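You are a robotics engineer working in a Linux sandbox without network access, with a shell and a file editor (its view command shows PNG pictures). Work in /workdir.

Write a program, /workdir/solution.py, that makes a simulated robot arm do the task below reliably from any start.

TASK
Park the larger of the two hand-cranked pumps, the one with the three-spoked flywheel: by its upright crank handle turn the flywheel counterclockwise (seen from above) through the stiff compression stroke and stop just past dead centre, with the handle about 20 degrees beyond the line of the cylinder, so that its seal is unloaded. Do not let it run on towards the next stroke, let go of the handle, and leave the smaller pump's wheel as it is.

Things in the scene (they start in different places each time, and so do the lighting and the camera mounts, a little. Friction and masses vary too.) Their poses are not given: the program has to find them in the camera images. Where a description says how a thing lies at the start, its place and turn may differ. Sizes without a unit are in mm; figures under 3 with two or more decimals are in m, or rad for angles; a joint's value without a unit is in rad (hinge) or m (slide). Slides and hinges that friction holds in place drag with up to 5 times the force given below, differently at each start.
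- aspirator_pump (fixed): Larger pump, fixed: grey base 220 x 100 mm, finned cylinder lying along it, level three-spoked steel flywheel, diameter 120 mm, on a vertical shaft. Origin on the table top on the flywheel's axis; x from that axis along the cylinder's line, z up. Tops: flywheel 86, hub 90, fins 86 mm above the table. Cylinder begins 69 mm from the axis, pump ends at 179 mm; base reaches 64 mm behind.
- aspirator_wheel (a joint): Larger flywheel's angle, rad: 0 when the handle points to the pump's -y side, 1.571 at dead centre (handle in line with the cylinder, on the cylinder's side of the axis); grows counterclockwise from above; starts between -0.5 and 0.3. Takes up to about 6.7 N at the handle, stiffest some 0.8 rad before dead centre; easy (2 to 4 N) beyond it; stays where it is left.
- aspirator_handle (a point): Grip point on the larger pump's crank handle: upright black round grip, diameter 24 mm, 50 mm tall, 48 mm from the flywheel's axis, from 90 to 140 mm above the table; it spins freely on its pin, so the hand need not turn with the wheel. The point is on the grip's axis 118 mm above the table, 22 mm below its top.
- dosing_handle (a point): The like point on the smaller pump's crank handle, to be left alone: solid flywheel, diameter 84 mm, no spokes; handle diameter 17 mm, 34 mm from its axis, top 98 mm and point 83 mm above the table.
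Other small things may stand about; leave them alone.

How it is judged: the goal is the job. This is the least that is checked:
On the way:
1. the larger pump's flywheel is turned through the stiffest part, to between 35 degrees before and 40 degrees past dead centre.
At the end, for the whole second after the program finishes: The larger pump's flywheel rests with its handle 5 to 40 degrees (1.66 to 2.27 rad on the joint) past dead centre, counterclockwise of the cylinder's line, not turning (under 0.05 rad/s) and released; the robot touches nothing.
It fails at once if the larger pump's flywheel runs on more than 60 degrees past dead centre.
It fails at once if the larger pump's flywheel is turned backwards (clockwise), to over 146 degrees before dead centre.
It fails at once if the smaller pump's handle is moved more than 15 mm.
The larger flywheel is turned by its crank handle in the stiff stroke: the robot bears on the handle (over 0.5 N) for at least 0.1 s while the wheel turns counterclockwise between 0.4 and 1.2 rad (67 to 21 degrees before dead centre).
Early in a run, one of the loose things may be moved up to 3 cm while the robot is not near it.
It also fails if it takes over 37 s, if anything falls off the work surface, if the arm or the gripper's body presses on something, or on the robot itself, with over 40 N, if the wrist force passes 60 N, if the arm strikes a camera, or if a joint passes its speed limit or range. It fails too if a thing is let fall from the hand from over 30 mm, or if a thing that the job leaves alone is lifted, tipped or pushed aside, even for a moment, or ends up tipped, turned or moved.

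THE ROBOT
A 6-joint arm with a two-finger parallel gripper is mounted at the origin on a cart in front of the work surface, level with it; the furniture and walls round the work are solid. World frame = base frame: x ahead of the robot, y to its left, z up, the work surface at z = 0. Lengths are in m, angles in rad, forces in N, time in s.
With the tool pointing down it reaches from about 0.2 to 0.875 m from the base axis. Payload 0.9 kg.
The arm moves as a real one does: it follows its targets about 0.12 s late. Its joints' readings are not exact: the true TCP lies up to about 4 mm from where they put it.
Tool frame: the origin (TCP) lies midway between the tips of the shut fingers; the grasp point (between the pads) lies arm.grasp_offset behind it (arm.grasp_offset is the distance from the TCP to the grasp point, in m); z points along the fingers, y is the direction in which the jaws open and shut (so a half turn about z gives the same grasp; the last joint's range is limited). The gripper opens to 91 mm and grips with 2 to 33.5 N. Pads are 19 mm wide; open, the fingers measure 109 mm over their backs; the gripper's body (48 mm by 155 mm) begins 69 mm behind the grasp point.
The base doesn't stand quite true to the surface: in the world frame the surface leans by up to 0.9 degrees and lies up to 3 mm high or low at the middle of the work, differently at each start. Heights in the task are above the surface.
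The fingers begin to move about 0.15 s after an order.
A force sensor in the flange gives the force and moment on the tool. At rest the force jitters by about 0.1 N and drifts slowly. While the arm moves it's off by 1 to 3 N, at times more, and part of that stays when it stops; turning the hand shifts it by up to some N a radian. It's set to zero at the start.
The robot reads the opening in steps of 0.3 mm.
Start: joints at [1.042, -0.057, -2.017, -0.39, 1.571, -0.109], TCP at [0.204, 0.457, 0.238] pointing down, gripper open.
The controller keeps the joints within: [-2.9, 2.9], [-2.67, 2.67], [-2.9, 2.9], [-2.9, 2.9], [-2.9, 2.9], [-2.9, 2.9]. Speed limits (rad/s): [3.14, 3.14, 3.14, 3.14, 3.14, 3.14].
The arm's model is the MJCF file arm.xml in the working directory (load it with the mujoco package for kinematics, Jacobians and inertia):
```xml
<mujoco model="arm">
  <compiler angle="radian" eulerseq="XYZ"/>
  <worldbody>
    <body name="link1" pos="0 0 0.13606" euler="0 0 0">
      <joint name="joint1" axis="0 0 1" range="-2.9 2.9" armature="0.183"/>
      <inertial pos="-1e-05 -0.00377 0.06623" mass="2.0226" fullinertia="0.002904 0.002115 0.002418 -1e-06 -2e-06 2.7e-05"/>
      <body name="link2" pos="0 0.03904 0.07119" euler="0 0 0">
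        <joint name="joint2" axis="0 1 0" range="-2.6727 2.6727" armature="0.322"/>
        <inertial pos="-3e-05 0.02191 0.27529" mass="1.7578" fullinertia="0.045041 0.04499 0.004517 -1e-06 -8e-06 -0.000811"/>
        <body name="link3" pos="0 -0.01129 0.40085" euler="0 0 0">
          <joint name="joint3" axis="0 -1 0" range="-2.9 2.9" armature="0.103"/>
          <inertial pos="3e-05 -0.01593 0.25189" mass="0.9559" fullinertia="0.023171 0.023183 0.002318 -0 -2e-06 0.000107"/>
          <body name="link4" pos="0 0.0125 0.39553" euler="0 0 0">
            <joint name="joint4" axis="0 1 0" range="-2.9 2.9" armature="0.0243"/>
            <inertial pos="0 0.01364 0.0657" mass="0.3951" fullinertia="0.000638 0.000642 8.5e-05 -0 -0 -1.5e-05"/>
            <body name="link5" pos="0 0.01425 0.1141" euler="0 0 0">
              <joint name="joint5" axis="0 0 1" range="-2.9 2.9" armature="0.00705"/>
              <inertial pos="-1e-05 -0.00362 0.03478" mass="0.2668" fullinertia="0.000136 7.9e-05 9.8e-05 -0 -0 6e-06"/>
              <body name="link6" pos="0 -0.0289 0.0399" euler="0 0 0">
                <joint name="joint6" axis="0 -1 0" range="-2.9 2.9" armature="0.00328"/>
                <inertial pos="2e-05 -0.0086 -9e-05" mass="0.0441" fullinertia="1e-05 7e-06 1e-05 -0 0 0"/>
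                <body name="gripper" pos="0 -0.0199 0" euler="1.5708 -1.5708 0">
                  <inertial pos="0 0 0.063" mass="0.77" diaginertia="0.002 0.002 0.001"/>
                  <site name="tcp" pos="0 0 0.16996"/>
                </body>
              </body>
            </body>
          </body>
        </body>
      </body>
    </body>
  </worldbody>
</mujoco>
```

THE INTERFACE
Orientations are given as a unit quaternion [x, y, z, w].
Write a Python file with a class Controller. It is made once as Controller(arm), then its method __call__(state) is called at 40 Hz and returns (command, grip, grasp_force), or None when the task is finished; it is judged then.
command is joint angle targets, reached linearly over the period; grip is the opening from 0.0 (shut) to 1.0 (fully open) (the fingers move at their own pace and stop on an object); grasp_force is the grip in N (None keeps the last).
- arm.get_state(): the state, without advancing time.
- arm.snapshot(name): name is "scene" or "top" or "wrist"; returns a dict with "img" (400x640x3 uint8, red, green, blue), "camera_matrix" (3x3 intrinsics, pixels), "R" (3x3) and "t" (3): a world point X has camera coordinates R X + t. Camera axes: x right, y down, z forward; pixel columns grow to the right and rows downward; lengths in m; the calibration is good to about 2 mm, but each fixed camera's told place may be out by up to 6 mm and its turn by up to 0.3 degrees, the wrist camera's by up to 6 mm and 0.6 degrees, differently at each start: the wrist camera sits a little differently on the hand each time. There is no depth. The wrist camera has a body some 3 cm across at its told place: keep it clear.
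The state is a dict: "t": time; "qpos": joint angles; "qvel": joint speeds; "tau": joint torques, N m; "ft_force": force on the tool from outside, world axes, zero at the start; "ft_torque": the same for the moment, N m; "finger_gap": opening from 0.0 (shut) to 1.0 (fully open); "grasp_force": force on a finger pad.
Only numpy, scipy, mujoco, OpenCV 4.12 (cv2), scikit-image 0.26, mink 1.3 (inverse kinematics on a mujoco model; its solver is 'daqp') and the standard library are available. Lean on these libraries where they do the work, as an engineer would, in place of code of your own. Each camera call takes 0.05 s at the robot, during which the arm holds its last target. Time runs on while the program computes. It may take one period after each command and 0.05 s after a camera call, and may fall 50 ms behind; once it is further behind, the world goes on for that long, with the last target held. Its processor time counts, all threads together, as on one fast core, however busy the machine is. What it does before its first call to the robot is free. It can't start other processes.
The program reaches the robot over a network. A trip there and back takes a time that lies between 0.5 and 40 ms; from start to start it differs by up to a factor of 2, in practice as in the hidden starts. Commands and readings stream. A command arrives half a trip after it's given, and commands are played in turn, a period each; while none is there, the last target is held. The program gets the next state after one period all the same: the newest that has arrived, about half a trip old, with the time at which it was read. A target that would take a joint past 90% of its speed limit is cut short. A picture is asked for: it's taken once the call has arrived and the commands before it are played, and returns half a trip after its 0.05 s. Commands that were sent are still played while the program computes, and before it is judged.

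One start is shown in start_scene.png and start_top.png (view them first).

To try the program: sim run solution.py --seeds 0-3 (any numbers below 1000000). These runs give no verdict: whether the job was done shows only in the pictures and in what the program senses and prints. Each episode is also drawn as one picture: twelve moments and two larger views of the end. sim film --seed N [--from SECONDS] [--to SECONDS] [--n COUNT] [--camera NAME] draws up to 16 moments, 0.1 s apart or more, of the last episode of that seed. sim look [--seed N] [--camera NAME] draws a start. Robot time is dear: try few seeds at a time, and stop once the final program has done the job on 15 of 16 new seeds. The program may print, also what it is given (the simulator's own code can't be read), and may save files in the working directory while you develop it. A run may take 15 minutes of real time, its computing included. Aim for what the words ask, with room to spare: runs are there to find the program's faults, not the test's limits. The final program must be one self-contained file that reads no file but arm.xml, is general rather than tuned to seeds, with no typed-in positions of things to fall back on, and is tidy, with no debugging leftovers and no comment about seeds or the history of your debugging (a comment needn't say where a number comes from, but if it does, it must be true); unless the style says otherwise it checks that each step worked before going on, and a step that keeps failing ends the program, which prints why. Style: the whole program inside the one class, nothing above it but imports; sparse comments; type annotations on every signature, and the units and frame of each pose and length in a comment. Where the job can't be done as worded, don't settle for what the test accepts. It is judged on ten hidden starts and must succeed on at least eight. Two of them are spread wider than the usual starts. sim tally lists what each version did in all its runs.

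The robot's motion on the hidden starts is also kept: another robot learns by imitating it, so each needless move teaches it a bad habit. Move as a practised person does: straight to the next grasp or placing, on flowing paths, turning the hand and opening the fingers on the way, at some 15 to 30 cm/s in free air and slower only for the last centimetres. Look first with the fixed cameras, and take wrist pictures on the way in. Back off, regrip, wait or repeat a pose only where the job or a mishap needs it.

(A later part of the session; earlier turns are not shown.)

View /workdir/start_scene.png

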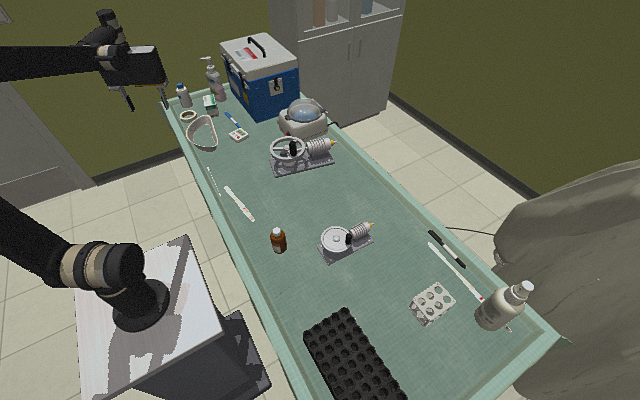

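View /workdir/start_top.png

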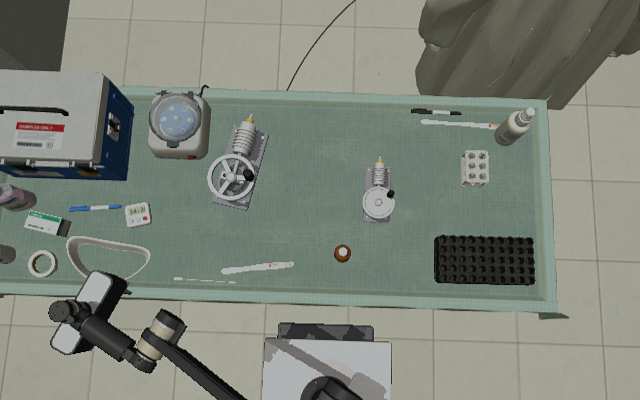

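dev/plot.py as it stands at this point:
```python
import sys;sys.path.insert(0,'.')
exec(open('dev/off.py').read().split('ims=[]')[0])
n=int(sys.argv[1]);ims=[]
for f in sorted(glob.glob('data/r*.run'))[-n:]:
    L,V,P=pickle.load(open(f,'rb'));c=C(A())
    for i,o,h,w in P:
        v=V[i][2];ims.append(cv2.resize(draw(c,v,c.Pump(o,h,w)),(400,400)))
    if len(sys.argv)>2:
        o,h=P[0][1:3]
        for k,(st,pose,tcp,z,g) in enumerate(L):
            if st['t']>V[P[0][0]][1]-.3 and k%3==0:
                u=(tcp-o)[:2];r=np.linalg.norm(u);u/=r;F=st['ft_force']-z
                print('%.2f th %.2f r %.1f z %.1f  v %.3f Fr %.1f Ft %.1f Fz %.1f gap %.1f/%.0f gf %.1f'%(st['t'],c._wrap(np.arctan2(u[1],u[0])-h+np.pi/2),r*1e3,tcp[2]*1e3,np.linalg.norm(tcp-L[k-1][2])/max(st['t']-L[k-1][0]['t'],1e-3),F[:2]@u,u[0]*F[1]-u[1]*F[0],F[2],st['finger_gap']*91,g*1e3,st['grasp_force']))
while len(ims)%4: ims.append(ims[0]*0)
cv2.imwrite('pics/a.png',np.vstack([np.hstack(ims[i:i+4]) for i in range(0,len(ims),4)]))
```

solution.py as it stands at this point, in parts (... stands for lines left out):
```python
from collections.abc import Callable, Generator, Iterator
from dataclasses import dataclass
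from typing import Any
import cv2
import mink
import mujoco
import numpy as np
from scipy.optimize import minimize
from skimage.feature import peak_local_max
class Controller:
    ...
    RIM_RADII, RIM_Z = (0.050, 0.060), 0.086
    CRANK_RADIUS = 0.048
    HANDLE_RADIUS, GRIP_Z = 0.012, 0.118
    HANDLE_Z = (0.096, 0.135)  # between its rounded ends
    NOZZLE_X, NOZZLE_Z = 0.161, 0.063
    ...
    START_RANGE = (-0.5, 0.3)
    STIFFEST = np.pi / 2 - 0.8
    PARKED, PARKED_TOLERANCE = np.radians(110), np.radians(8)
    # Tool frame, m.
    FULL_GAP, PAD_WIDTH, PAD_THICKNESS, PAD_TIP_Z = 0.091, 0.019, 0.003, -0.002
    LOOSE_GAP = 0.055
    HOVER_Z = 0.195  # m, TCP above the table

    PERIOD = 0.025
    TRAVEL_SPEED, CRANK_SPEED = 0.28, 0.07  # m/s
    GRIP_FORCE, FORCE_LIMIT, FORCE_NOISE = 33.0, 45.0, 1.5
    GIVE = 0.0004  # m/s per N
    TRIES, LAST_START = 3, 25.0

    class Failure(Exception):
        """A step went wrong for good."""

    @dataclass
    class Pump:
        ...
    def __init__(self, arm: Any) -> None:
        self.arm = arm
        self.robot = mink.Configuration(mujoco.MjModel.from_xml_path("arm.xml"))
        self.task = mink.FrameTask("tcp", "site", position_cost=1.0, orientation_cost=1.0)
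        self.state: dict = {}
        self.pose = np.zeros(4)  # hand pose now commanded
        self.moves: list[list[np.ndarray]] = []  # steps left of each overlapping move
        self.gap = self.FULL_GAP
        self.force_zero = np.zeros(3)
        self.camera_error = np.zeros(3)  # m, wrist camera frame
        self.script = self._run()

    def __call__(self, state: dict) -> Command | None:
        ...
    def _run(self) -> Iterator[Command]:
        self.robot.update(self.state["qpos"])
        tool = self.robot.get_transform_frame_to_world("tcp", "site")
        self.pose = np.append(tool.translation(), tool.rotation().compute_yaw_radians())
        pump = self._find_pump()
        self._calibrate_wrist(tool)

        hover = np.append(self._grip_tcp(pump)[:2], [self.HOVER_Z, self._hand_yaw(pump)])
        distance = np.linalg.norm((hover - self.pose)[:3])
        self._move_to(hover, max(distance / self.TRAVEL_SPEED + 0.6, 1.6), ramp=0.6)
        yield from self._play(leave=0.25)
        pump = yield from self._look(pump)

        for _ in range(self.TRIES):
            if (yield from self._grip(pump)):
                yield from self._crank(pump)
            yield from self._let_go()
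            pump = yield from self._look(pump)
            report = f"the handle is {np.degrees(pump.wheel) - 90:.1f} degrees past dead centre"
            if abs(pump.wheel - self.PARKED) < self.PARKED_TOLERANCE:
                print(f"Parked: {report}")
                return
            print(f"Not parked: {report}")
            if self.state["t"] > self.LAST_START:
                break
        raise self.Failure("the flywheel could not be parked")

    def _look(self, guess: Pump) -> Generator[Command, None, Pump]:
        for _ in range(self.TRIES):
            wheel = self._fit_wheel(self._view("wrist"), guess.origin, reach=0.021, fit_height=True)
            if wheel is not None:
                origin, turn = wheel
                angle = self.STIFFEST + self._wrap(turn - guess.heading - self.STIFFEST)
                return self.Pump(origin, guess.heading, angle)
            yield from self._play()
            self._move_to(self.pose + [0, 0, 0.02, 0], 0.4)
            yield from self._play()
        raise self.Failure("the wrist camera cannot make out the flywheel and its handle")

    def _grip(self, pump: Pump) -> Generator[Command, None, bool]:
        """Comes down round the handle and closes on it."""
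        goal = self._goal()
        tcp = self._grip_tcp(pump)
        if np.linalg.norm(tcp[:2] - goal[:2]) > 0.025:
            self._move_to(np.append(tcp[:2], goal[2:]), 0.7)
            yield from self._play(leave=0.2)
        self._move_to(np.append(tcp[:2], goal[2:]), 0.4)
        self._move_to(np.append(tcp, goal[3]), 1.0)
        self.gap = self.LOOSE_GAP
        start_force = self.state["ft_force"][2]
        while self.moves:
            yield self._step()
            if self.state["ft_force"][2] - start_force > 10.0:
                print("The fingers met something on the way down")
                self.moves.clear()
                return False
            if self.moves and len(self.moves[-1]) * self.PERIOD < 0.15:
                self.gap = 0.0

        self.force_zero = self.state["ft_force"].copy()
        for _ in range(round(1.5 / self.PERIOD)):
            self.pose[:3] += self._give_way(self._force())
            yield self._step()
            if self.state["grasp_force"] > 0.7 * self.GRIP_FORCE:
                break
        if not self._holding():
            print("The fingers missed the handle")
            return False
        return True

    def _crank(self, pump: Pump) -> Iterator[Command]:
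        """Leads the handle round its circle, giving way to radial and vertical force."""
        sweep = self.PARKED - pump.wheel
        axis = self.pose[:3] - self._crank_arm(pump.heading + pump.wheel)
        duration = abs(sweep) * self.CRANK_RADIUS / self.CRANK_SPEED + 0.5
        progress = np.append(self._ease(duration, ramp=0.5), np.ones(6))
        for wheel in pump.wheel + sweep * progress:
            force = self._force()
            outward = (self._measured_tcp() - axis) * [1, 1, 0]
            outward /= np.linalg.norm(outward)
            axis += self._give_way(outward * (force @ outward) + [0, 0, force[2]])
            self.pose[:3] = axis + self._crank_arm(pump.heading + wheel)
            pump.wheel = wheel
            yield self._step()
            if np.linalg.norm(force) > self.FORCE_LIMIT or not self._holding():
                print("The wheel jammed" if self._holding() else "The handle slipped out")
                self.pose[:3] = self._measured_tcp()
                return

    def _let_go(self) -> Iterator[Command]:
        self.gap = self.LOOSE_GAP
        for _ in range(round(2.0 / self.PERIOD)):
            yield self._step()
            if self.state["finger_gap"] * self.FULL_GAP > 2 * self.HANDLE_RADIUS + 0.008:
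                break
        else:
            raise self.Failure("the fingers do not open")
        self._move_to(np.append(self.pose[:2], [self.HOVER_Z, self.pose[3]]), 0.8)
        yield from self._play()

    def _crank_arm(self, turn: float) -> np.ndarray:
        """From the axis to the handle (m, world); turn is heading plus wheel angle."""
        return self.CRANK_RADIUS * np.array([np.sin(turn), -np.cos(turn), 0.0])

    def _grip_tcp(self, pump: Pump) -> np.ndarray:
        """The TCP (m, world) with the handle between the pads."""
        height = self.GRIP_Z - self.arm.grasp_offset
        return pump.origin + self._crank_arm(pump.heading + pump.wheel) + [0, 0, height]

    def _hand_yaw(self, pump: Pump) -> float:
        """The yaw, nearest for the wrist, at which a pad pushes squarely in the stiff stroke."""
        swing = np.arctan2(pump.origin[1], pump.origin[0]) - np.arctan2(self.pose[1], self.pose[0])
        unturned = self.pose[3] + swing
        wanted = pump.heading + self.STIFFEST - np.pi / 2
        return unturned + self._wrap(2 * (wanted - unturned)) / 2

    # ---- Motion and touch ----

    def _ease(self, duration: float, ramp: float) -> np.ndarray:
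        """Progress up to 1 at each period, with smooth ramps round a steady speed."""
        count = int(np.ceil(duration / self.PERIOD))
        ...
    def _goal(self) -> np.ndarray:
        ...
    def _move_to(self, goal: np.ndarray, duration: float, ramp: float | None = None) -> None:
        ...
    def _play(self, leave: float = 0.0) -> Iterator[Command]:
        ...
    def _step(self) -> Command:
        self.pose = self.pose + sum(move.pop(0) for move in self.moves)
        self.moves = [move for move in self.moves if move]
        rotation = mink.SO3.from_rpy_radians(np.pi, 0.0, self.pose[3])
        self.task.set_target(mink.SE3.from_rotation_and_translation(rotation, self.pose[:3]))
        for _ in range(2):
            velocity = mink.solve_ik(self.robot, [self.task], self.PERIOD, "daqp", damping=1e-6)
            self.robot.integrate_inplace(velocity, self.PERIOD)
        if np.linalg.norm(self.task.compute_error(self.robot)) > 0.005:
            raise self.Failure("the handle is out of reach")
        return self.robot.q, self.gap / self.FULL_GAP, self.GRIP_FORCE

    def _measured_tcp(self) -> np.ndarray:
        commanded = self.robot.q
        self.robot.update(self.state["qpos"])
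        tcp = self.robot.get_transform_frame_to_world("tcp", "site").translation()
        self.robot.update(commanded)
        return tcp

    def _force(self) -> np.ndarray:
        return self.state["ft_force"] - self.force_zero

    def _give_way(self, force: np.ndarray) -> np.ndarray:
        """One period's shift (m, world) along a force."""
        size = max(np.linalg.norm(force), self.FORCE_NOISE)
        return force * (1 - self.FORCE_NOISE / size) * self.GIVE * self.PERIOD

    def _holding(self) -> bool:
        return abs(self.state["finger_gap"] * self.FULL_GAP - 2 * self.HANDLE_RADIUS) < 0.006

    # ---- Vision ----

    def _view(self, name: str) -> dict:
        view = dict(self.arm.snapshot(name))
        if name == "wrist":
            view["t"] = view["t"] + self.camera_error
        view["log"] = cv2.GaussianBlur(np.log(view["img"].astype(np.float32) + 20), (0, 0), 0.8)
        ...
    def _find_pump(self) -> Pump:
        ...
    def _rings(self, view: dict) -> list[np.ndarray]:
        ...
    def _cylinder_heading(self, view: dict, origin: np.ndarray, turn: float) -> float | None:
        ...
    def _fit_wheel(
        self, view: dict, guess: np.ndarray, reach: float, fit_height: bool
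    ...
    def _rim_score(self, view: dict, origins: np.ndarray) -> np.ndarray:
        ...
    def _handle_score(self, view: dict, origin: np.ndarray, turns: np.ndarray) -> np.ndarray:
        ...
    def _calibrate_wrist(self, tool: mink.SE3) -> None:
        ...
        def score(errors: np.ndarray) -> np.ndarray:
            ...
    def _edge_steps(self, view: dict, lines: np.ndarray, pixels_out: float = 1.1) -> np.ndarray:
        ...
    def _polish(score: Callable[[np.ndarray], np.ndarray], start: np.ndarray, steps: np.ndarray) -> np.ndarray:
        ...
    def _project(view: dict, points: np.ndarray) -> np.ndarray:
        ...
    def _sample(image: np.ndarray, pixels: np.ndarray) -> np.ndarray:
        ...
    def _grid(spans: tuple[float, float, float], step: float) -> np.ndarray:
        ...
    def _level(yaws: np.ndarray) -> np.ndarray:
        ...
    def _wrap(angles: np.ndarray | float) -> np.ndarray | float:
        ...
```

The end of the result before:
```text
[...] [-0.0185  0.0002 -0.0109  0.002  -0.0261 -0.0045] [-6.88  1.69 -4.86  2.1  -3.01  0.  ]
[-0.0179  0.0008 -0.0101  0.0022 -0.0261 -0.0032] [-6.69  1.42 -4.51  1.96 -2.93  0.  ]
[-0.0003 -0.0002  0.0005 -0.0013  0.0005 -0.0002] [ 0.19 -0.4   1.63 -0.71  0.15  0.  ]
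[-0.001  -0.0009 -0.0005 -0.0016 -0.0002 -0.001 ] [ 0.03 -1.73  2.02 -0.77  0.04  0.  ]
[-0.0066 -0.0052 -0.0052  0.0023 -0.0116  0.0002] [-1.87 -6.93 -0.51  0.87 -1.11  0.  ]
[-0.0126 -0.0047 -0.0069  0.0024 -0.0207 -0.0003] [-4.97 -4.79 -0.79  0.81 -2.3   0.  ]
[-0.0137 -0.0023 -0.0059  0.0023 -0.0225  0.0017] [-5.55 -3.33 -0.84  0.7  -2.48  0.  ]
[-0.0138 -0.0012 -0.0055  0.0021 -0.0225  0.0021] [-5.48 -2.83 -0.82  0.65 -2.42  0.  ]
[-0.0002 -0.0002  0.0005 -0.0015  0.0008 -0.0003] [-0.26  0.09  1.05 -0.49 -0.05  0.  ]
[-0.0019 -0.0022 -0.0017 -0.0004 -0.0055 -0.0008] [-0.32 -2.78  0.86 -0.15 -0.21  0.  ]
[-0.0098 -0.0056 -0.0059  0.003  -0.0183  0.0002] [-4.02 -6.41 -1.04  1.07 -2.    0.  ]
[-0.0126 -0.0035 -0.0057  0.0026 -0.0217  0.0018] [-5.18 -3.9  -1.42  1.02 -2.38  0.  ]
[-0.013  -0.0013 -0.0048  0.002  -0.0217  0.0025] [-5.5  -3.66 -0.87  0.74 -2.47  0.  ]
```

```bash
cd /workdir; python - <<'E'
s=open('solution.py').read()
a=s.index('        self.force_zero = self.state["ft_force"].copy()');b=s.index('    def _crank_arm')
s=s[:a]+'''        for _ in range(round(1.5 / self.PERIOD)):
            if self._opening() > 2 * self.HANDLE_RADIUS + 0.01:
                self.force_zero = self.state["ft_force"].copy()
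            yield self._step()
            if self.state["grasp_force"] > 0.7 * self.GRIP_FORCE:
                break
        if not self._holding():
            print("The fingers missed the handle")
            return False
        return True

    def _crank(self, pump: Pump) -> Iterator[Command]:
        """Leads the handle round its circle, pushing along it as hard as the wheel needs."""
        axis = self._measured_tcp() - self._crank_arm(pump.heading + pump.wheel)
        sweep = self.PARKED - pump.wheel
        duration = abs(sweep) * self.CRANK_RADIUS / self.CRANK_SPEED + 0.5
        plan = pump.wheel + sweep * self._ease(duration, ramp=0.5)
        lag = round(self.ARM_LAG / self.PERIOD)
        drive, relief = 0.0, np.zeros(3)  # N along the circle; N in the world frame
        for tick in range(len(plan) + round(1.5 / self.PERIOD)):
            x, y, _ = self._measured_tcp() - axis
            wheel = self._wheel_angle(np.arctan2(x, -y), pump.heading)
            if tick >= len(plan) and (self.PARKED - wheel) * np.sign(sweep) < 0.02:
                return
            force = self.state["ft_force"] - self.force_zero
            if not self._holding():
                print("The handle slipped out")
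                return
            if max(np.linalg.norm(force), abs(drive)) > self.FORCE_LIMIT:
                print("The wheel jammed")
                return

            ahead, due = plan.take([tick, tick - lag], mode="clip")
            drive += self.DRIVE_GAIN * (due - wheel) * self.CRANK_RADIUS * self.PERIOD
            along = self._level(pump.heading + wheel)
            relief += self.RELIEF_RATE * (force - along * (force @ along)) * self.PERIOD
            self.push = drive * self._level(pump.heading + ahead) + relief
            self.pose[:3] = axis + self._crank_arm(pump.heading + ahead)
            yield self._step()
        print("The wheel stalled")

    def _let_go(self) -> Iterator[Command]:
        """Eases off so that the arm does not spring, then opens the fingers and rises."""
        self._move_to(np.append(self._measured_tcp(), self.pose[3]), 0.2)
        for push in np.outer(1 - self._ease(0.2, ramp=0.1), self.push):
            self.push = push
            yield self._step()
        self.gap = self.LOOSE_GAP
        for _ in range(round(2.0 / self.PERIOD)):
            yield self._step()
            if self._opening() > 2 * self.HANDLE_RADIUS + 0.003:
                break
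        else:
            raise self.Failure("the fingers do not open")
        self._move_to(np.append(self.pose[:2], [self.HOVER_Z, self.pose[3]]), 0.8)
        yield from self._play()

    def _wheel_angle(self, turn: float, heading: float) -> float:
        return self.STIFFEST + self._wrap(turn - heading - self.STIFFEST)

'''+s[b:]
a=s.index('    def _force(self)');b=s.index('    # ---- Vision')
s=s[:a]+'''    def _opening(self) -> float:
        """The gap between the pads, m."""
        return self.state["finger_gap"] * self.FULL_GAP

    def _holding(self) -> bool:
        return abs(self._opening() - 2 * self.HANDLE_RADIUS) < 0.006

'''+s[b:]
s=s.replace('''        return self.robot.q, self.gap''','''        jacobian = np.zeros((3, 6))
        mujoco.mj_jacSite(self.robot.model, self.robot.data, jacobian, None, self.robot.model.site("tcp").id)
        sag = self.push @ jacobian / self.JOINT_STIFFNESS
        return self.robot.q + sag, self.gap''')
s=s.replace('''                angle = self.STIFFEST + self._wrap(turn - guess.heading - self.STIFFEST)
                return self.Pump(origin, guess.heading, angle)''','''                return self.Pump(origin, guess.heading, self._wheel_angle(turn, guess.heading))''')
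s=s.replace('''    GRIP_FORCE, FORCE_LIMIT, FORCE_NOISE = 33.0, 45.0, 1.5
    GIVE = 0.0004  # m/s per N
''','''    GRIP_FORCE, FORCE_LIMIT = 33.0, 45.0
    ARM_LAG = 0.16  # s from a command to its reading
    JOINT_STIFFNESS = np.array([400.0, 700.0, 400.0, 400.0, 140.0, 140.0])  # N m/rad
    DRIVE_GAIN = 3000.0  # N/s per m that the handle trails
    RELIEF_RATE = 2.5  # 1/s at which the hand yields to force across the circle
''')
s=s.replace("        self.force_zero = np.zeros(3)\n","        self.push = np.zeros(3)  # N, world: force that the hand is to exert\n        self.force_zero = np.zeros(3)\n")
s=s.replace("self._play(leave=0.25)","self._play(leave=0.3)").replace("self._move_to(np.append(tcp, goal[3]), 1.0)","self._move_to(np.append(tcp, goal[3]), 1.0, ramp=0.4)")
open('solution.py','w').write(s)
E
cat solution.py dev/wrap.txt > dev/w.py; sim run dev/w.py --seeds 1-2; python dev/plot.py 2 v
```

```text
seed 1: ran (9.25 s)
  peaks (forces smoothed over 0.04 s; joint_speed as a share of its limit): {'wrist_N': 22.28, 'joint_speed': 0.24}
  printed:
    look t=3.01 [ 0.4692 -0.1613 -0.0029] [  5.1 -10.6  -2.9] hd 0.72 wheel -0.452 (was -0.482) [-3.9  3.1 -0.6]
    look t=7.86 [ 0.4703 -0.1614 -0.0014] [ 1.1 -0.2  1.5] hd 0.72 wheel 1.918 (was -0.452) [-3.9  3.1 -0.6]
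    Parked: the handle is 19.9 degrees past dead centre
seed 2: ran (8.17 s)
  peaks (forces smoothed over 0.04 s; joint_speed as a share of its limit): {'wrist_N': 19.11, 'joint_speed': 0.25}
  printed:
    look t=2.32 [ 0.4885  0.0541 -0.0032] [-2.7 -3.6 -3.2] hd -0.58 wheel 0.036 (was 0.021) [1.  4.9 0.8]
    look t=6.79 [ 0.4869  0.055  -0.0052] [-1.6  1.  -2. ] hd -0.58 wheel 1.911 (was 0.036) [1.  4.9 0.8]
    Parked: the handle is 19.5 degrees past dead centre
seed 1 drawn, picture: /workdir/pics/film_16_1.png
seed 2 drawn, picture: /workdir/pics/film_16_2.png
2 run
2.09 th -1.53 r 83.4 z 201.4  v 0.276 Fr 3.5 Ft 2.4 Fz -0.1 gap 91.0/91 gf 0.0
2.17 th -1.38 r 66.1 z 199.8  v 0.272 Fr 4.2 Ft 1.8 Fz 0.3 gap 91.0/91 gf 0.0
2.24 th -1.14 r 51.7 z 198.3  v 0.265 Fr 5.4 Ft -0.2 Fz 0.3 gap 91.0/91 gf 0.0
2.32 th -0.79 r 43.2 z 196.9  v 0.218 Fr 4.0 Ft -0.5 Fz 0.1 gap 91.0/55 gf 0.0
2.47 th -0.29 r 41.4 z 195.2  v 0.066 Fr 3.4 Ft -3.4 Fz -0.8 gap 91.0/55 gf 0.0
2.54 th -0.18 r 41.6 z 194.9  v 0.062 Fr 2.6 Ft -3.9 Fz -0.2 gap 91.0/55 gf 0.0
2.62 th -0.09 r 42.0 z 194.0  v 0.049 Fr 2.3 Ft -3.9 Fz 0.7 gap 87.8/55 gf 0.0
2.69 th -0.00 r 43.6 z 191.8  v 0.068 Fr 1.9 Ft -4.0 Fz 1.4 gap 78.5/55 gf 0.0
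2.77 th 0.05 r 46.2 z 186.4  v 0.101 Fr 1.0 Ft -4.3 Fz 0.6 gap 67.6/55 gf 0.0
2.84 th 0.07 r 48.1 z 177.3  v 0.133 Fr 2.1 Ft -4.0 Fz -0.4 gap 58.3/55 gf 0.0
2.92 th 0.07 r 48.5 z 166.5  v 0.148 Fr 1.3 Ft -3.9 Fz 0.4 gap 55.7/55 gf 0.0
2.99 th 0.06 r 48.2 z 155.2  v 0.153 Fr 2.0 Ft -3.0 Fz 0.7 gap 55.1/55 gf 0.0
3.07 th 0.04 r 46.9 z 143.7  v 0.157 Fr 2.0 Ft -4.1 Fz 0.6 gap 55.1/55 gf 0.0
3.14 th 0.04 r 46.7 z 132.3  v 0.151 Fr 2.0 Ft -3.6 Fz 0.4 gap 55.1/55 gf 0.0
3.22 th 0.04 r 46.7 z 121.6  v 0.135 Fr 2.6 Ft -3.5 Fz 0.2 gap 55.1/55 gf 0.0
3.29 th 0.03 r 46.8 z 113.1  v 0.102 Fr 1.8 Ft -3.3 Fz -0.0 gap 55.1/0 gf 0.0
3.37 th 0.03 r 47.0 z 107.5  v 0.061 Fr 1.5 Ft -3.6 Fz 0.3 gap 55.1/0 gf 0.0
3.44 th 0.03 r 47.2 z 104.8  v 0.025 Fr 0.0 Ft 0.0 Fz 0.0 gap 55.1/0 gf 0.0
3.52 th 0.04 r 47.3 z 104.0  v 0.007 Fr 0.0 Ft 0.0 Fz 0.0 gap 49.0/0 gf 0.0
3.59 th 0.04 r 47.5 z 103.8  v 0.003 Fr 0.0 Ft 0.0 Fz 0.0 gap 38.8/0 gf 0.0
3.67 th 0.04 r 47.6 z 103.7  v 0.002 Fr -0.0 Ft 0.3 Fz 0.0 gap 27.9/0 gf 0.0
3.74 th 0.04 r 49.0 z 103.5  v 0.001 Fr 4.1 Ft -8.1 Fz 8.8 gap 23.4/0 gf 33.0
3.82 th 0.04 r 49.0 z 103.5  v 0.001 Fr 3.3 Ft -7.4 Fz 7.1 gap 23.4/0 gf 33.0
3.89 th 0.04 r 49.0 z 103.5  v 0.000 Fr 2.8 Ft -7.3 Fz 5.4 gap 23.4/0 gf 33.0
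3.97 th 0.04 r 49.1 z 103.5  v 0.001 Fr 2.5 Ft -9.0 Fz 6.2 gap 23.4/0 gf 33.0
4.04 th 0.04 r 49.1 z 103.5  v 0.003 Fr 3.2 Ft -13.7 Fz 9.1 gap 23.4/0 gf 33.0
4.12 th 0.07 r 49.1 z 103.5  v 0.028 Fr 4.4 Ft -16.6 Fz 9.9 gap 23.4/0 gf 33.0
4.19 th 0.13 r 49.1 z 103.5  v 0.047 Fr 2.9 Ft -17.6 Fz 6.9 gap 23.4/0 gf 33.0
4.27 th 0.22 r 49.2 z 103.5  v 0.060 Fr 0.9 Ft -16.7 Fz 3.3 gap 23.4/0 gf 33.0
4.34 th 0.32 r 49.3 z 103.5  v 0.066 Fr -0.7 Ft -16.9 Fz 1.5 gap 23.4/0 gf 32.9
4.42 th 0.42 r 49.3 z 103.5  v 0.069 Fr -1.5 Ft -17.9 Fz 0.7 gap 23.4/0 gf 32.9
4.49 th 0.53 r 49.4 z 103.5  v 0.070 Fr -4.2 Ft -18.5 Fz -0.6 gap 23.4/0 gf 32.9
4.57 th 0.63 r 49.4 z 103.5  v 0.069 Fr -4.2 Ft -18.1 Fz -1.0 gap 23.4/0 gf 32.9
4.64 th 0.74 r 49.4 z 103.5  v 0.068 Fr -4.6 Ft -18.4 Fz -1.1 gap 23.4/0 gf 32.9
4.72 th 0.84 r 49.3 z 103.6  v 0.069 Fr -4.0 Ft -18.0 Fz -1.6 gap 23.4/0 gf 32.9
4.79 th 0.94 r 49.3 z 103.6  v 0.068 Fr -6.4 Ft -17.7 Fz -1.9 gap 23.4/0 gf 32.9
4.87 th 1.05 r 49.1 z 103.6  v 0.070 Fr -3.5 Ft -18.1 Fz -3.0 gap 23.4/0 gf 32.9
4.94 th 1.16 r 49.0 z 103.6  v 0.071 Fr -1.4 Ft -18.1 Fz -3.7 gap 23.4/0 gf 32.9
5.02 th 1.27 r 48.8 z 103.7  v 0.072 Fr -1.1 Ft -17.1 Fz -5.4 gap 23.4/0 gf 32.9
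5.09 th 1.38 r 48.7 z 103.8  v 0.072 Fr 1.5 Ft -16.9 Fz -5.8 gap 23.4/0 gf 32.9
5.17 th 1.49 r 48.6 z 103.8  v 0.073 Fr 2.5 Ft -16.6 Fz -5.7 gap 23.4/0 gf 32.9
5.24 th 1.60 r 48.4 z 103.8  v 0.069 Fr 2.8 Ft -15.7 Fz -5.8 gap 23.4/0 gf 32.9
5.32 th 1.70 r 48.3 z 103.9  v 0.062 Fr 4.1 Ft -14.5 Fz -6.3 gap 23.4/0 gf 32.9
5.39 th 1.78 r 48.2 z 103.9  v 0.050 Fr 3.6 Ft -14.3 Fz -5.6 gap 23.4/0 gf 32.9
5.47 th 1.84 r 48.2 z 103.9  v 0.035 Fr 3.8 Ft -14.2 Fz -4.7 gap 23.4/0 gf 32.9
5.54 th 1.88 r 48.1 z 103.9  v 0.020 Fr 2.6 Ft -14.0 Fz -3.9 gap 23.4/0 gf 32.9
5.62 th 1.90 r 48.1 z 103.9  v 0.008 Fr 2.4 Ft -14.0 Fz -2.8 gap 23.4/0 gf 32.9
5.69 th 1.90 r 48.2 z 103.9  v 0.002 Fr 1.6 Ft -11.0 Fz -2.1 gap 23.4/0 gf 32.9
5.77 th 1.89 r 48.3 z 103.9  v 0.004 Fr -2.4 Ft -1.5 Fz 1.4 gap 23.4/55 gf 33.0
5.84 th 1.89 r 48.2 z 103.8  v 0.001 Fr -1.2 Ft -0.2 Fz 1.7 gap 23.4/55 gf 33.0
5.92 th 1.89 r 48.2 z 103.8  v 0.000 Fr -0.7 Ft 0.1 Fz 1.6 gap 23.4/55 gf 33.0
5.99 th 1.89 r 47.8 z 103.5  v 0.002 Fr -0.6 Ft -0.0 Fz -0.5 gap 29.5/55 gf 0.0
6.07 th 1.89 r 47.7 z 103.5  v 0.003 Fr -0.4 Ft 0.2 Fz -0.4 gap 39.4/55 gf 0.0
6.14 th 1.89 r 47.6 z 103.5  v 0.001 Fr -0.4 Ft 0.3 Fz -0.5 gap 50.0/55 gf 0.0
6.22 th 1.89 r 46.9 z 104.0  v 0.021 Fr 0.1 Ft -0.0 Fz -1.4 gap 53.8/55 gf 0.0
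6.29 th 1.89 r 46.7 z 108.3  v 0.080 Fr 0.2 Ft -0.2 Fz -2.1 gap 54.8/55 gf 0.0
6.37 th 1.89 r 46.9 z 117.5  v 0.142 Fr -0.7 Ft 1.0 Fz -2.2 gap 55.1/55 gf 0.0
6.44 th 1.89 r 47.2 z 130.7  v 0.192 Fr -0.4 Ft 0.3 Fz -1.5 gap 55.1/55 gf 0.0
6.52 th 1.89 r 47.6 z 146.6  v 0.219 Fr -0.3 Ft -0.5 Fz -1.6 gap 55.1/55 gf 0.0
6.59 th 1.89 r 48.0 z 162.9  v 0.212 Fr -0.4 Ft 0.0 Fz -1.5 gap 55.1/55 gf 0.0
6.67 th 1.89 r 48.3 z 177.0  v 0.172 Fr -0.6 Ft -0.6 Fz -1.7 gap 55.1/55 gf 0.0
6.74 th 1.89 r 48.4 z 187.0  v 0.112 Fr 0.7 Ft 0.7 Fz -0.9 gap 55.1/55 gf 0.0
2.76 th 2.98 r 64.8 z 200.5  v 0.279 Fr 3.4 Ft 6.2 Fz 1.4 gap 91.0/91 gf 0.0
2.83 th 3.06 r 44.4 z 199.4  v 0.278 Fr 4.3 Ft 5.2 Fz 0.2 gap 91.0/91 gf 0.0
2.91 th -3.01 r 25.1 z 198.2  v 0.270 Fr 4.8 Ft 5.8 Fz -0.2 gap 91.0/91 gf 0.0
2.98 th -2.29 r 11.9 z 197.2  v 0.230 Fr 7.7 Ft 0.0 Fz -0.3 gap 91.0/91 gf 0.0
3.13 th -0.83 r 23.0 z 195.7  v 0.091 Fr 1.1 Ft -7.5 Fz 0.6 gap 91.0/55 gf 0.0
3.21 th -0.71 r 27.0 z 195.4  v 0.069 Fr -0.3 Ft -6.7 Fz -0.8 gap 91.0/55 gf 0.0
3.28 th -0.61 r 32.0 z 194.8  v 0.081 Fr -1.7 Ft -7.2 Fz 0.1 gap 90.0/55 gf 0.0
3.36 th -0.54 r 37.6 z 192.6  v 0.091 Fr -2.4 Ft -8.2 Fz 0.3 gap 81.7/55 gf 0.0
3.43 th -0.50 r 43.1 z 187.6  v 0.109 Fr -1.7 Ft -7.1 Fz 1.1 gap 71.1/55 gf 0.0
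3.51 th -0.46 r 47.0 z 180.4  v 0.113 Fr -2.6 Ft -7.3 Fz 0.6 gap 60.5/55 gf 0.0
3.58 th -0.44 r 48.8 z 170.8  v 0.142 Fr -2.2 Ft -7.3 Fz -0.4 gap 56.1/55 gf 0.0
3.66 th -0.44 r 49.2 z 159.5  v 0.152 Fr -2.2 Ft -7.5 Fz -0.4 gap 55.1/55 gf 0.0
3.73 th -0.44 r 49.2 z 148.1  v 0.153 Fr -2.4 Ft -6.7 Fz -0.0 gap 55.1/55 gf 0.0
3.81 th -0.44 r 49.2 z 136.6  v 0.152 Fr -2.5 Ft -7.4 Fz 0.0 gap 55.1/55 gf 0.0
3.88 th -0.44 r 49.2 z 125.7  v 0.142 Fr -1.9 Ft -7.0 Fz 0.5 gap 55.1/55 gf 0.0
3.96 th -0.44 r 49.0 z 116.3  v 0.115 Fr -2.4 Ft -7.7 Fz -0.6 gap 55.1/0 gf 0.0
4.03 th -0.45 r 48.8 z 109.6  v 0.076 Fr -2.6 Ft -7.3 Fz -0.4 gap 55.1/0 gf 0.0
4.11 th -0.45 r 48.6 z 105.9  v 0.037 Fr 0.0 Ft 0.0 Fz 0.0 gap 55.1/0 gf 0.0
4.18 th -0.45 r 48.6 z 104.6  v 0.011 Fr 0.0 Ft 0.0 Fz 0.0 gap 51.9/0 gf 0.0
4.26 th -0.45 r 48.6 z 104.3  v 0.003 Fr 0.0 Ft 0.0 Fz 0.0 gap 42.3/0 gf 0.0
4.33 th -0.45 r 48.5 z 104.2  v 0.002 Fr -0.3 Ft 0.1 Fz -0.0 gap 31.7/0 gf 0.0
4.41 th -0.44 r 47.7 z 104.1  v 0.005 Fr -0.3 Ft -0.4 Fz 0.0 gap 23.4/0 gf 33.0
4.48 th -0.44 r 47.7 z 104.1  v 0.001 Fr 0.3 Ft 0.0 Fz -0.2 gap 23.4/0 gf 32.9
4.56 th -0.44 r 47.8 z 104.1  v 0.001 Fr -0.8 Ft -0.8 Fz 0.5 gap 23.4/0 gf 33.0
4.63 th -0.44 r 47.8 z 104.1  v 0.001 Fr -0.8 Ft -0.7 Fz 2.1 gap 23.4/0 gf 33.0
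4.71 th -0.43 r 47.8 z 104.0  v 0.003 Fr -3.8 Ft -5.8 Fz 6.8 gap 23.4/0 gf 32.9
4.78 th -0.42 r 47.9 z 103.9  v 0.012 Fr -7.2 Ft -12.0 Fz 11.3 gap 23.4/0 gf 33.0
4.86 th -0.38 r 47.9 z 103.9  v 0.036 Fr -5.2 Ft -11.8 Fz 8.6 gap 23.4/0 gf 32.9
4.93 th -0.31 r 47.9 z 103.9  v 0.050 Fr -3.1 Ft -13.0 Fz 4.4 gap 23.4/0 gf 32.9
5.01 th -0.22 r 48.0 z 103.9  v 0.058 Fr -1.1 Ft -13.2 Fz 1.0 gap 23.4/0 gf 32.9
5.08 th -0.12 r 48.1 z 103.9  v 0.063 Fr 0.0 Ft -13.4 Fz -1.7 gap 23.4/0 gf 32.9
5.16 th -0.02 r 48.3 z 103.9  v 0.065 Fr 3.0 Ft -14.1 Fz -3.7 gap 23.4/0 gf 32.9
5.23 th 0.08 r 48.4 z 103.9  v 0.067 Fr 4.2 Ft -13.6 Fz -6.2 gap 23.4/0 gf 32.9
5.31 th 0.19 r 48.5 z 103.8  v 0.069 Fr 6.5 Ft -15.2 Fz -7.8 gap 23.4/0 gf 32.9
5.38 th 0.29 r 48.7 z 103.8  v 0.070 Fr 9.1 Ft -16.2 Fz -9.2 gap 23.4/0 gf 32.9
5.46 th 0.41 r 48.8 z 103.8  v 0.073 Fr 11.2 Ft -16.6 Fz -10.1 gap 23.4/0 gf 32.9
5.53 th 0.53 r 49.0 z 103.8  v 0.086 Fr 11.6 Ft -16.4 Fz -9.5 gap 23.4/0 gf 32.9
5.61 th 0.66 r 49.3 z 103.7  v 0.085 Fr 5.3 Ft -16.3 Fz -6.0 gap 23.4/0 gf 32.9
5.68 th 0.78 r 49.6 z 103.5  v 0.076 Fr 1.2 Ft -16.5 Fz -0.6 gap 23.4/0 gf 32.9
5.76 th 0.90 r 49.8 z 103.5  v 0.078 Fr 0.4 Ft -16.5 Fz 0.7 gap 23.4/0 gf 32.9
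5.83 th 1.01 r 49.9 z 103.5  v 0.073 Fr -0.4 Ft -16.3 Fz 1.0 gap 23.4/0 gf 33.0
5.91 th 1.12 r 50.0 z 103.5  v 0.077 Fr -0.6 Ft -15.1 Fz 1.2 gap 23.4/0 gf 33.0
5.98 th 1.24 r 50.1 z 103.5  v 0.074 Fr -1.9 Ft -15.7 Fz 1.9 gap 23.4/0 gf 33.0
6.06 th 1.35 r 50.1 z 103.6  v 0.074 Fr 0.3 Ft -15.8 Fz 2.7 gap 23.4/0 gf 33.0
6.13 th 1.46 r 50.2 z 103.6  v 0.073 Fr 0.6 Ft -14.4 Fz 2.5 gap 23.4/0 gf 33.0
6.21 th 1.56 r 50.1 z 103.7  v 0.070 Fr 0.1 Ft -13.5 Fz 3.2 gap 23.4/0 gf 33.0
6.28 th 1.66 r 50.1 z 103.7  v 0.064 Fr 0.1 Ft -12.9 Fz 2.1 gap 23.4/0 gf 33.0
6.36 th 1.75 r 50.0 z 103.8  v 0.054 Fr 0.3 Ft -12.5 Fz 2.6 gap 23.4/0 gf 33.0
6.43 th 1.82 r 50.0 z 103.8  v 0.039 Fr 0.9 Ft -12.3 Fz 3.4 gap 23.4/0 gf 33.0
6.51 th 1.86 r 50.0 z 103.8  v 0.026 Fr -0.2 Ft -13.2 Fz 3.4 gap 23.4/0 gf 33.0
6.58 th 1.89 r 49.9 z 103.8  v 0.014 Fr -0.4 Ft -12.5 Fz 3.4 gap 23.4/0 gf 33.0
6.66 th 1.90 r 49.9 z 103.8  v 0.005 Fr -0.5 Ft -12.4 Fz 2.7 gap 23.4/0 gf 33.0
6.73 th 1.90 r 49.9 z 103.8  v 0.001 Fr -0.5 Ft -12.0 Fz 2.5 gap 23.4/0 gf 33.0
6.81 th 1.90 r 49.9 z 103.9  v 0.001 Fr 1.2 Ft -9.3 Fz -0.7 gap 23.4/55 gf 33.0
6.88 th 1.90 r 49.9 z 103.9  v 0.002 Fr 1.1 Ft -1.1 Fz 1.6 gap 23.4/55 gf 33.0
6.96 th 1.90 r 49.9 z 103.8  v 0.000 Fr 0.9 Ft -0.5 Fz 2.3 gap 23.4/55 gf 33.0
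7.03 th 1.90 r 49.6 z 103.4  v 0.021 Fr 0.6 Ft -0.5 Fz -0.8 gap 26.6/55 gf 0.0
7.11 th 1.90 r 49.5 z 103.2  v 0.003 Fr 0.7 Ft -0.3 Fz -0.1 gap 35.9/55 gf 0.0
7.18 th 1.90 r 49.6 z 103.1  v 0.001 Fr -0.1 Ft -0.4 Fz -0.4 gap 46.8/55 gf 0.0
7.26 th 1.92 r 49.5 z 103.0  v 0.014 Fr -0.0 Ft -0.3 Fz -0.8 gap 53.2/55 gf 0.0
7.33 th 1.93 r 49.5 z 105.6  v 0.058 Fr -0.1 Ft 0.2 Fz -0.9 gap 54.8/55 gf 0.0
7.41 th 1.92 r 49.5 z 113.3  v 0.124 Fr -0.6 Ft 0.2 Fz -0.7 gap 54.8/55 gf 0.0
7.48 th 1.92 r 49.6 z 125.2  v 0.176 Fr 0.3 Ft 0.2 Fz -0.4 gap 55.1/55 gf 0.0
7.56 th 1.91 r 49.7 z 140.4  v 0.213 Fr -0.5 Ft -0.1 Fz -0.9 gap 55.1/55 gf 0.0
7.63 th 1.90 r 49.8 z 156.9  v 0.219 Fr 0.1 Ft -0.3 Fz -0.4 gap 55.1/55 gf 0.0
7.71 th 1.89 r 49.9 z 172.0  v 0.188 Fr 0.4 Ft -0.2 Fz 0.3 gap 55.1/55 gf 0.0
7.78 th 1.89 r 49.9 z 183.5  v 0.134 Fr -0.8 Ft -0.2 Fz 0.5 gap 55.1/55 gf 0.0
7.86 th 1.89 r 50.0 z 190.3  v 0.071 Fr -0.1 Ft -0.1 Fz -0.3 gap 55.1/55 gf 0.0
```

View /workdir/pics/film_16_1.png

```bash
cd /workdir; cat solution.py dev/wrap.txt > dev/w.py; cat >> dev/w.py <<'E'
    def _let_go(s):
        cv2.imwrite('/workdir/data/g%d.png'%time.time_ns(),s.arm.snapshot('wrist')['img'][150:350,260:460,::-1])
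        yield from super()._let_go()
E
sim run dev/w.py --seeds 10-15 | grep -v drawn; python dev/plot.py 6; python - <<'E'
import cv2,glob,numpy as np
ims=[cv2.resize((255*(cv2.imread(f)/255)**.5).astype('u1'),None,fx=2.5,fy=2.5) for f in sorted(glob.glob('data/g*.png'))][:6]
cv2.imwrite('pics/b.png',np.vstack([np.hstack(ims[:3]),np.hstack(ims[3:])]))
E
```

View /workdir/pics/a.png

View /workdir/pics/b.png

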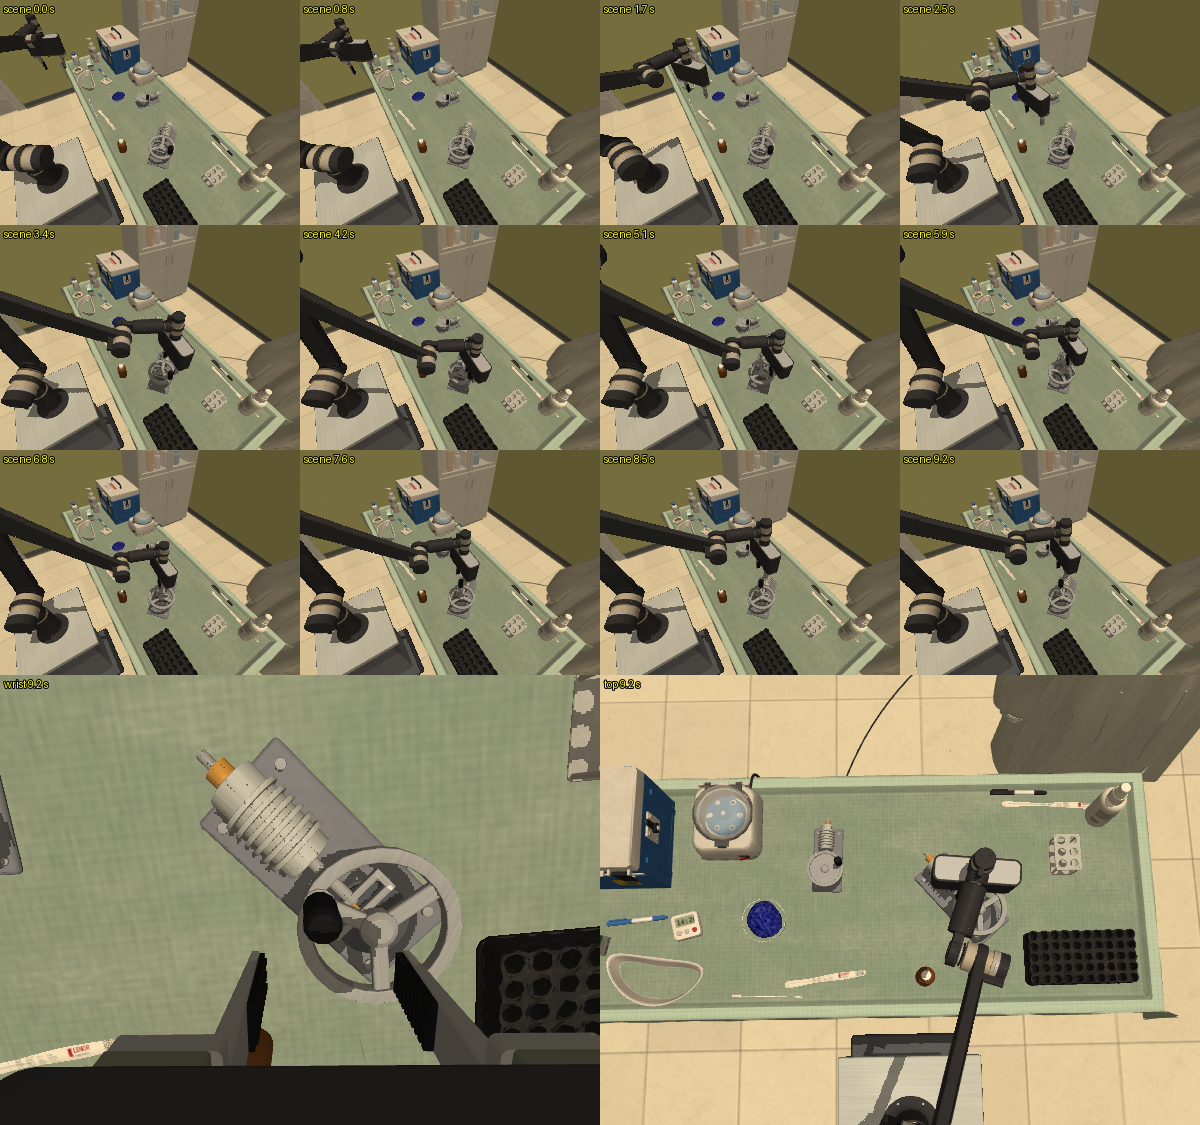

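```text
seed 10: ran (7.6 s)
  peaks (forces smoothed over 0.04 s; joint_speed as a share of its limit): {'wrist_N': 9.33, 'joint_speed': 0.32}
  printed:
    look t=1.93 [ 0.4942  0.2135 -0.0009] [ 2.9 -1.8 -0.9] hd -0.31 wheel 0.289 (was 0.259) [-3.5  3.3  2.6]
    look t=6.22 [ 0.4939  0.2128 -0.0024] [-0.4 -0.7 -1.6] hd -0.31 wheel 1.954 (was 0.289) [-3.5  3.3  2.6]
    Parked: the handle is 21.9 degrees past dead centre
seed 11: ran (8.27 s)
  peaks (forces smoothed over 0.04 s; joint_speed as a share of its limit): {'wrist_N': 13.2, 'joint_speed': 0.2}
  printed:
    look t=2.32 [ 0.5689  0.1284 -0.0063] [12.  -0.4 -6.3] hd 0.01 wheel -0.028 (was -0.043) [2.1 4.6 2.4]
    look t=6.89 [ 0.5672  0.1285 -0.0063] [-1.7  0.1  0. ] hd 0.01 wheel 1.952 (was -0.028) [2.1 4.6 2.4]
    Parked: the handle is 21.8 degrees past dead centre
seed 12: ran (8.84 s)
  peaks (forces smoothed over 0.04 s; joint_speed as a share of its limit): {'wrist_N': 14.82, 'joint_speed': 0.22}
  printed:
    look t=3.10 [ 0.5854 -0.1308 -0.001 ] [ 1.7 -4.5 -1. ] hd 0.05 wheel 0.183 (was 0.138) [-0.3 -0.2 -4.7]
    look t=7.46 [ 0.5855 -0.1311 -0.0006] [ 0.1 -0.3  0.5] hd 0.05 wheel 1.938 (was 0.183) [-0.3 -0.2 -4.7]
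    Parked: the handle is 21.0 degrees past dead centre
seed 13: ran (8.65 s)
  peaks (forces smoothed over 0.04 s; joint_speed as a share of its limit): {'wrist_N': 15.48, 'joint_speed': 0.22}
  printed:
    look t=2.98 [ 0.5686 -0.0996 -0.004 ] [-1.5 -3.7 -4. ] hd -0.37 wheel 0.285 (was 0.285) [ 3.3  1.5 -2.9]
    look t=7.28 [ 0.568  -0.1    -0.0047] [-0.7 -0.4 -0.7] hd -0.37 wheel 1.950 (was 0.285) [ 3.3  1.5 -2.9]
    Parked: the handle is 21.7 degrees past dead centre
seed 14: ran (8.7 s)
  peaks (forces smoothed over 0.04 s; joint_speed as a share of its limit): {'wrist_N': 35.45, 'joint_speed': 0.23}
  printed:
    look t=2.71 [ 0.4713 -0.0675 -0.0036] [ 3.4 -8.2 -3.6] hd 0.54 wheel -0.056 (was -0.056) [ 1.5  3.4 -0.8]
    look t=7.32 [ 0.4712 -0.0682 -0.0042] [-0.1 -0.7 -0.6] hd 0.54 wheel 1.939 (was -0.056) [ 1.5  3.4 -0.8]
    Parked: the handle is 21.1 degrees past dead centre
seed 15: ran (7.67 s)
  peaks (forces smoothed over 0.04 s; joint_speed as a share of its limit): {'wrist_N': 18.12, 'joint_speed': 0.36}
  printed:
    look t=1.98 [ 0.5635  0.2596 -0.0018] [ 7.  -5.7 -1.8] hd -0.34 wheel 0.256 (was 0.256) [-5.4  0.8 -4.8]
    look t=6.29 [ 0.5619  0.2589 -0.0043] [-1.6 -0.7 -2.5] hd -0.34 wheel 1.921 (was 0.256) [-5.4  0.8 -4.8]
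    Parked: the handle is 20.0 degrees past dead centre
6 run
```

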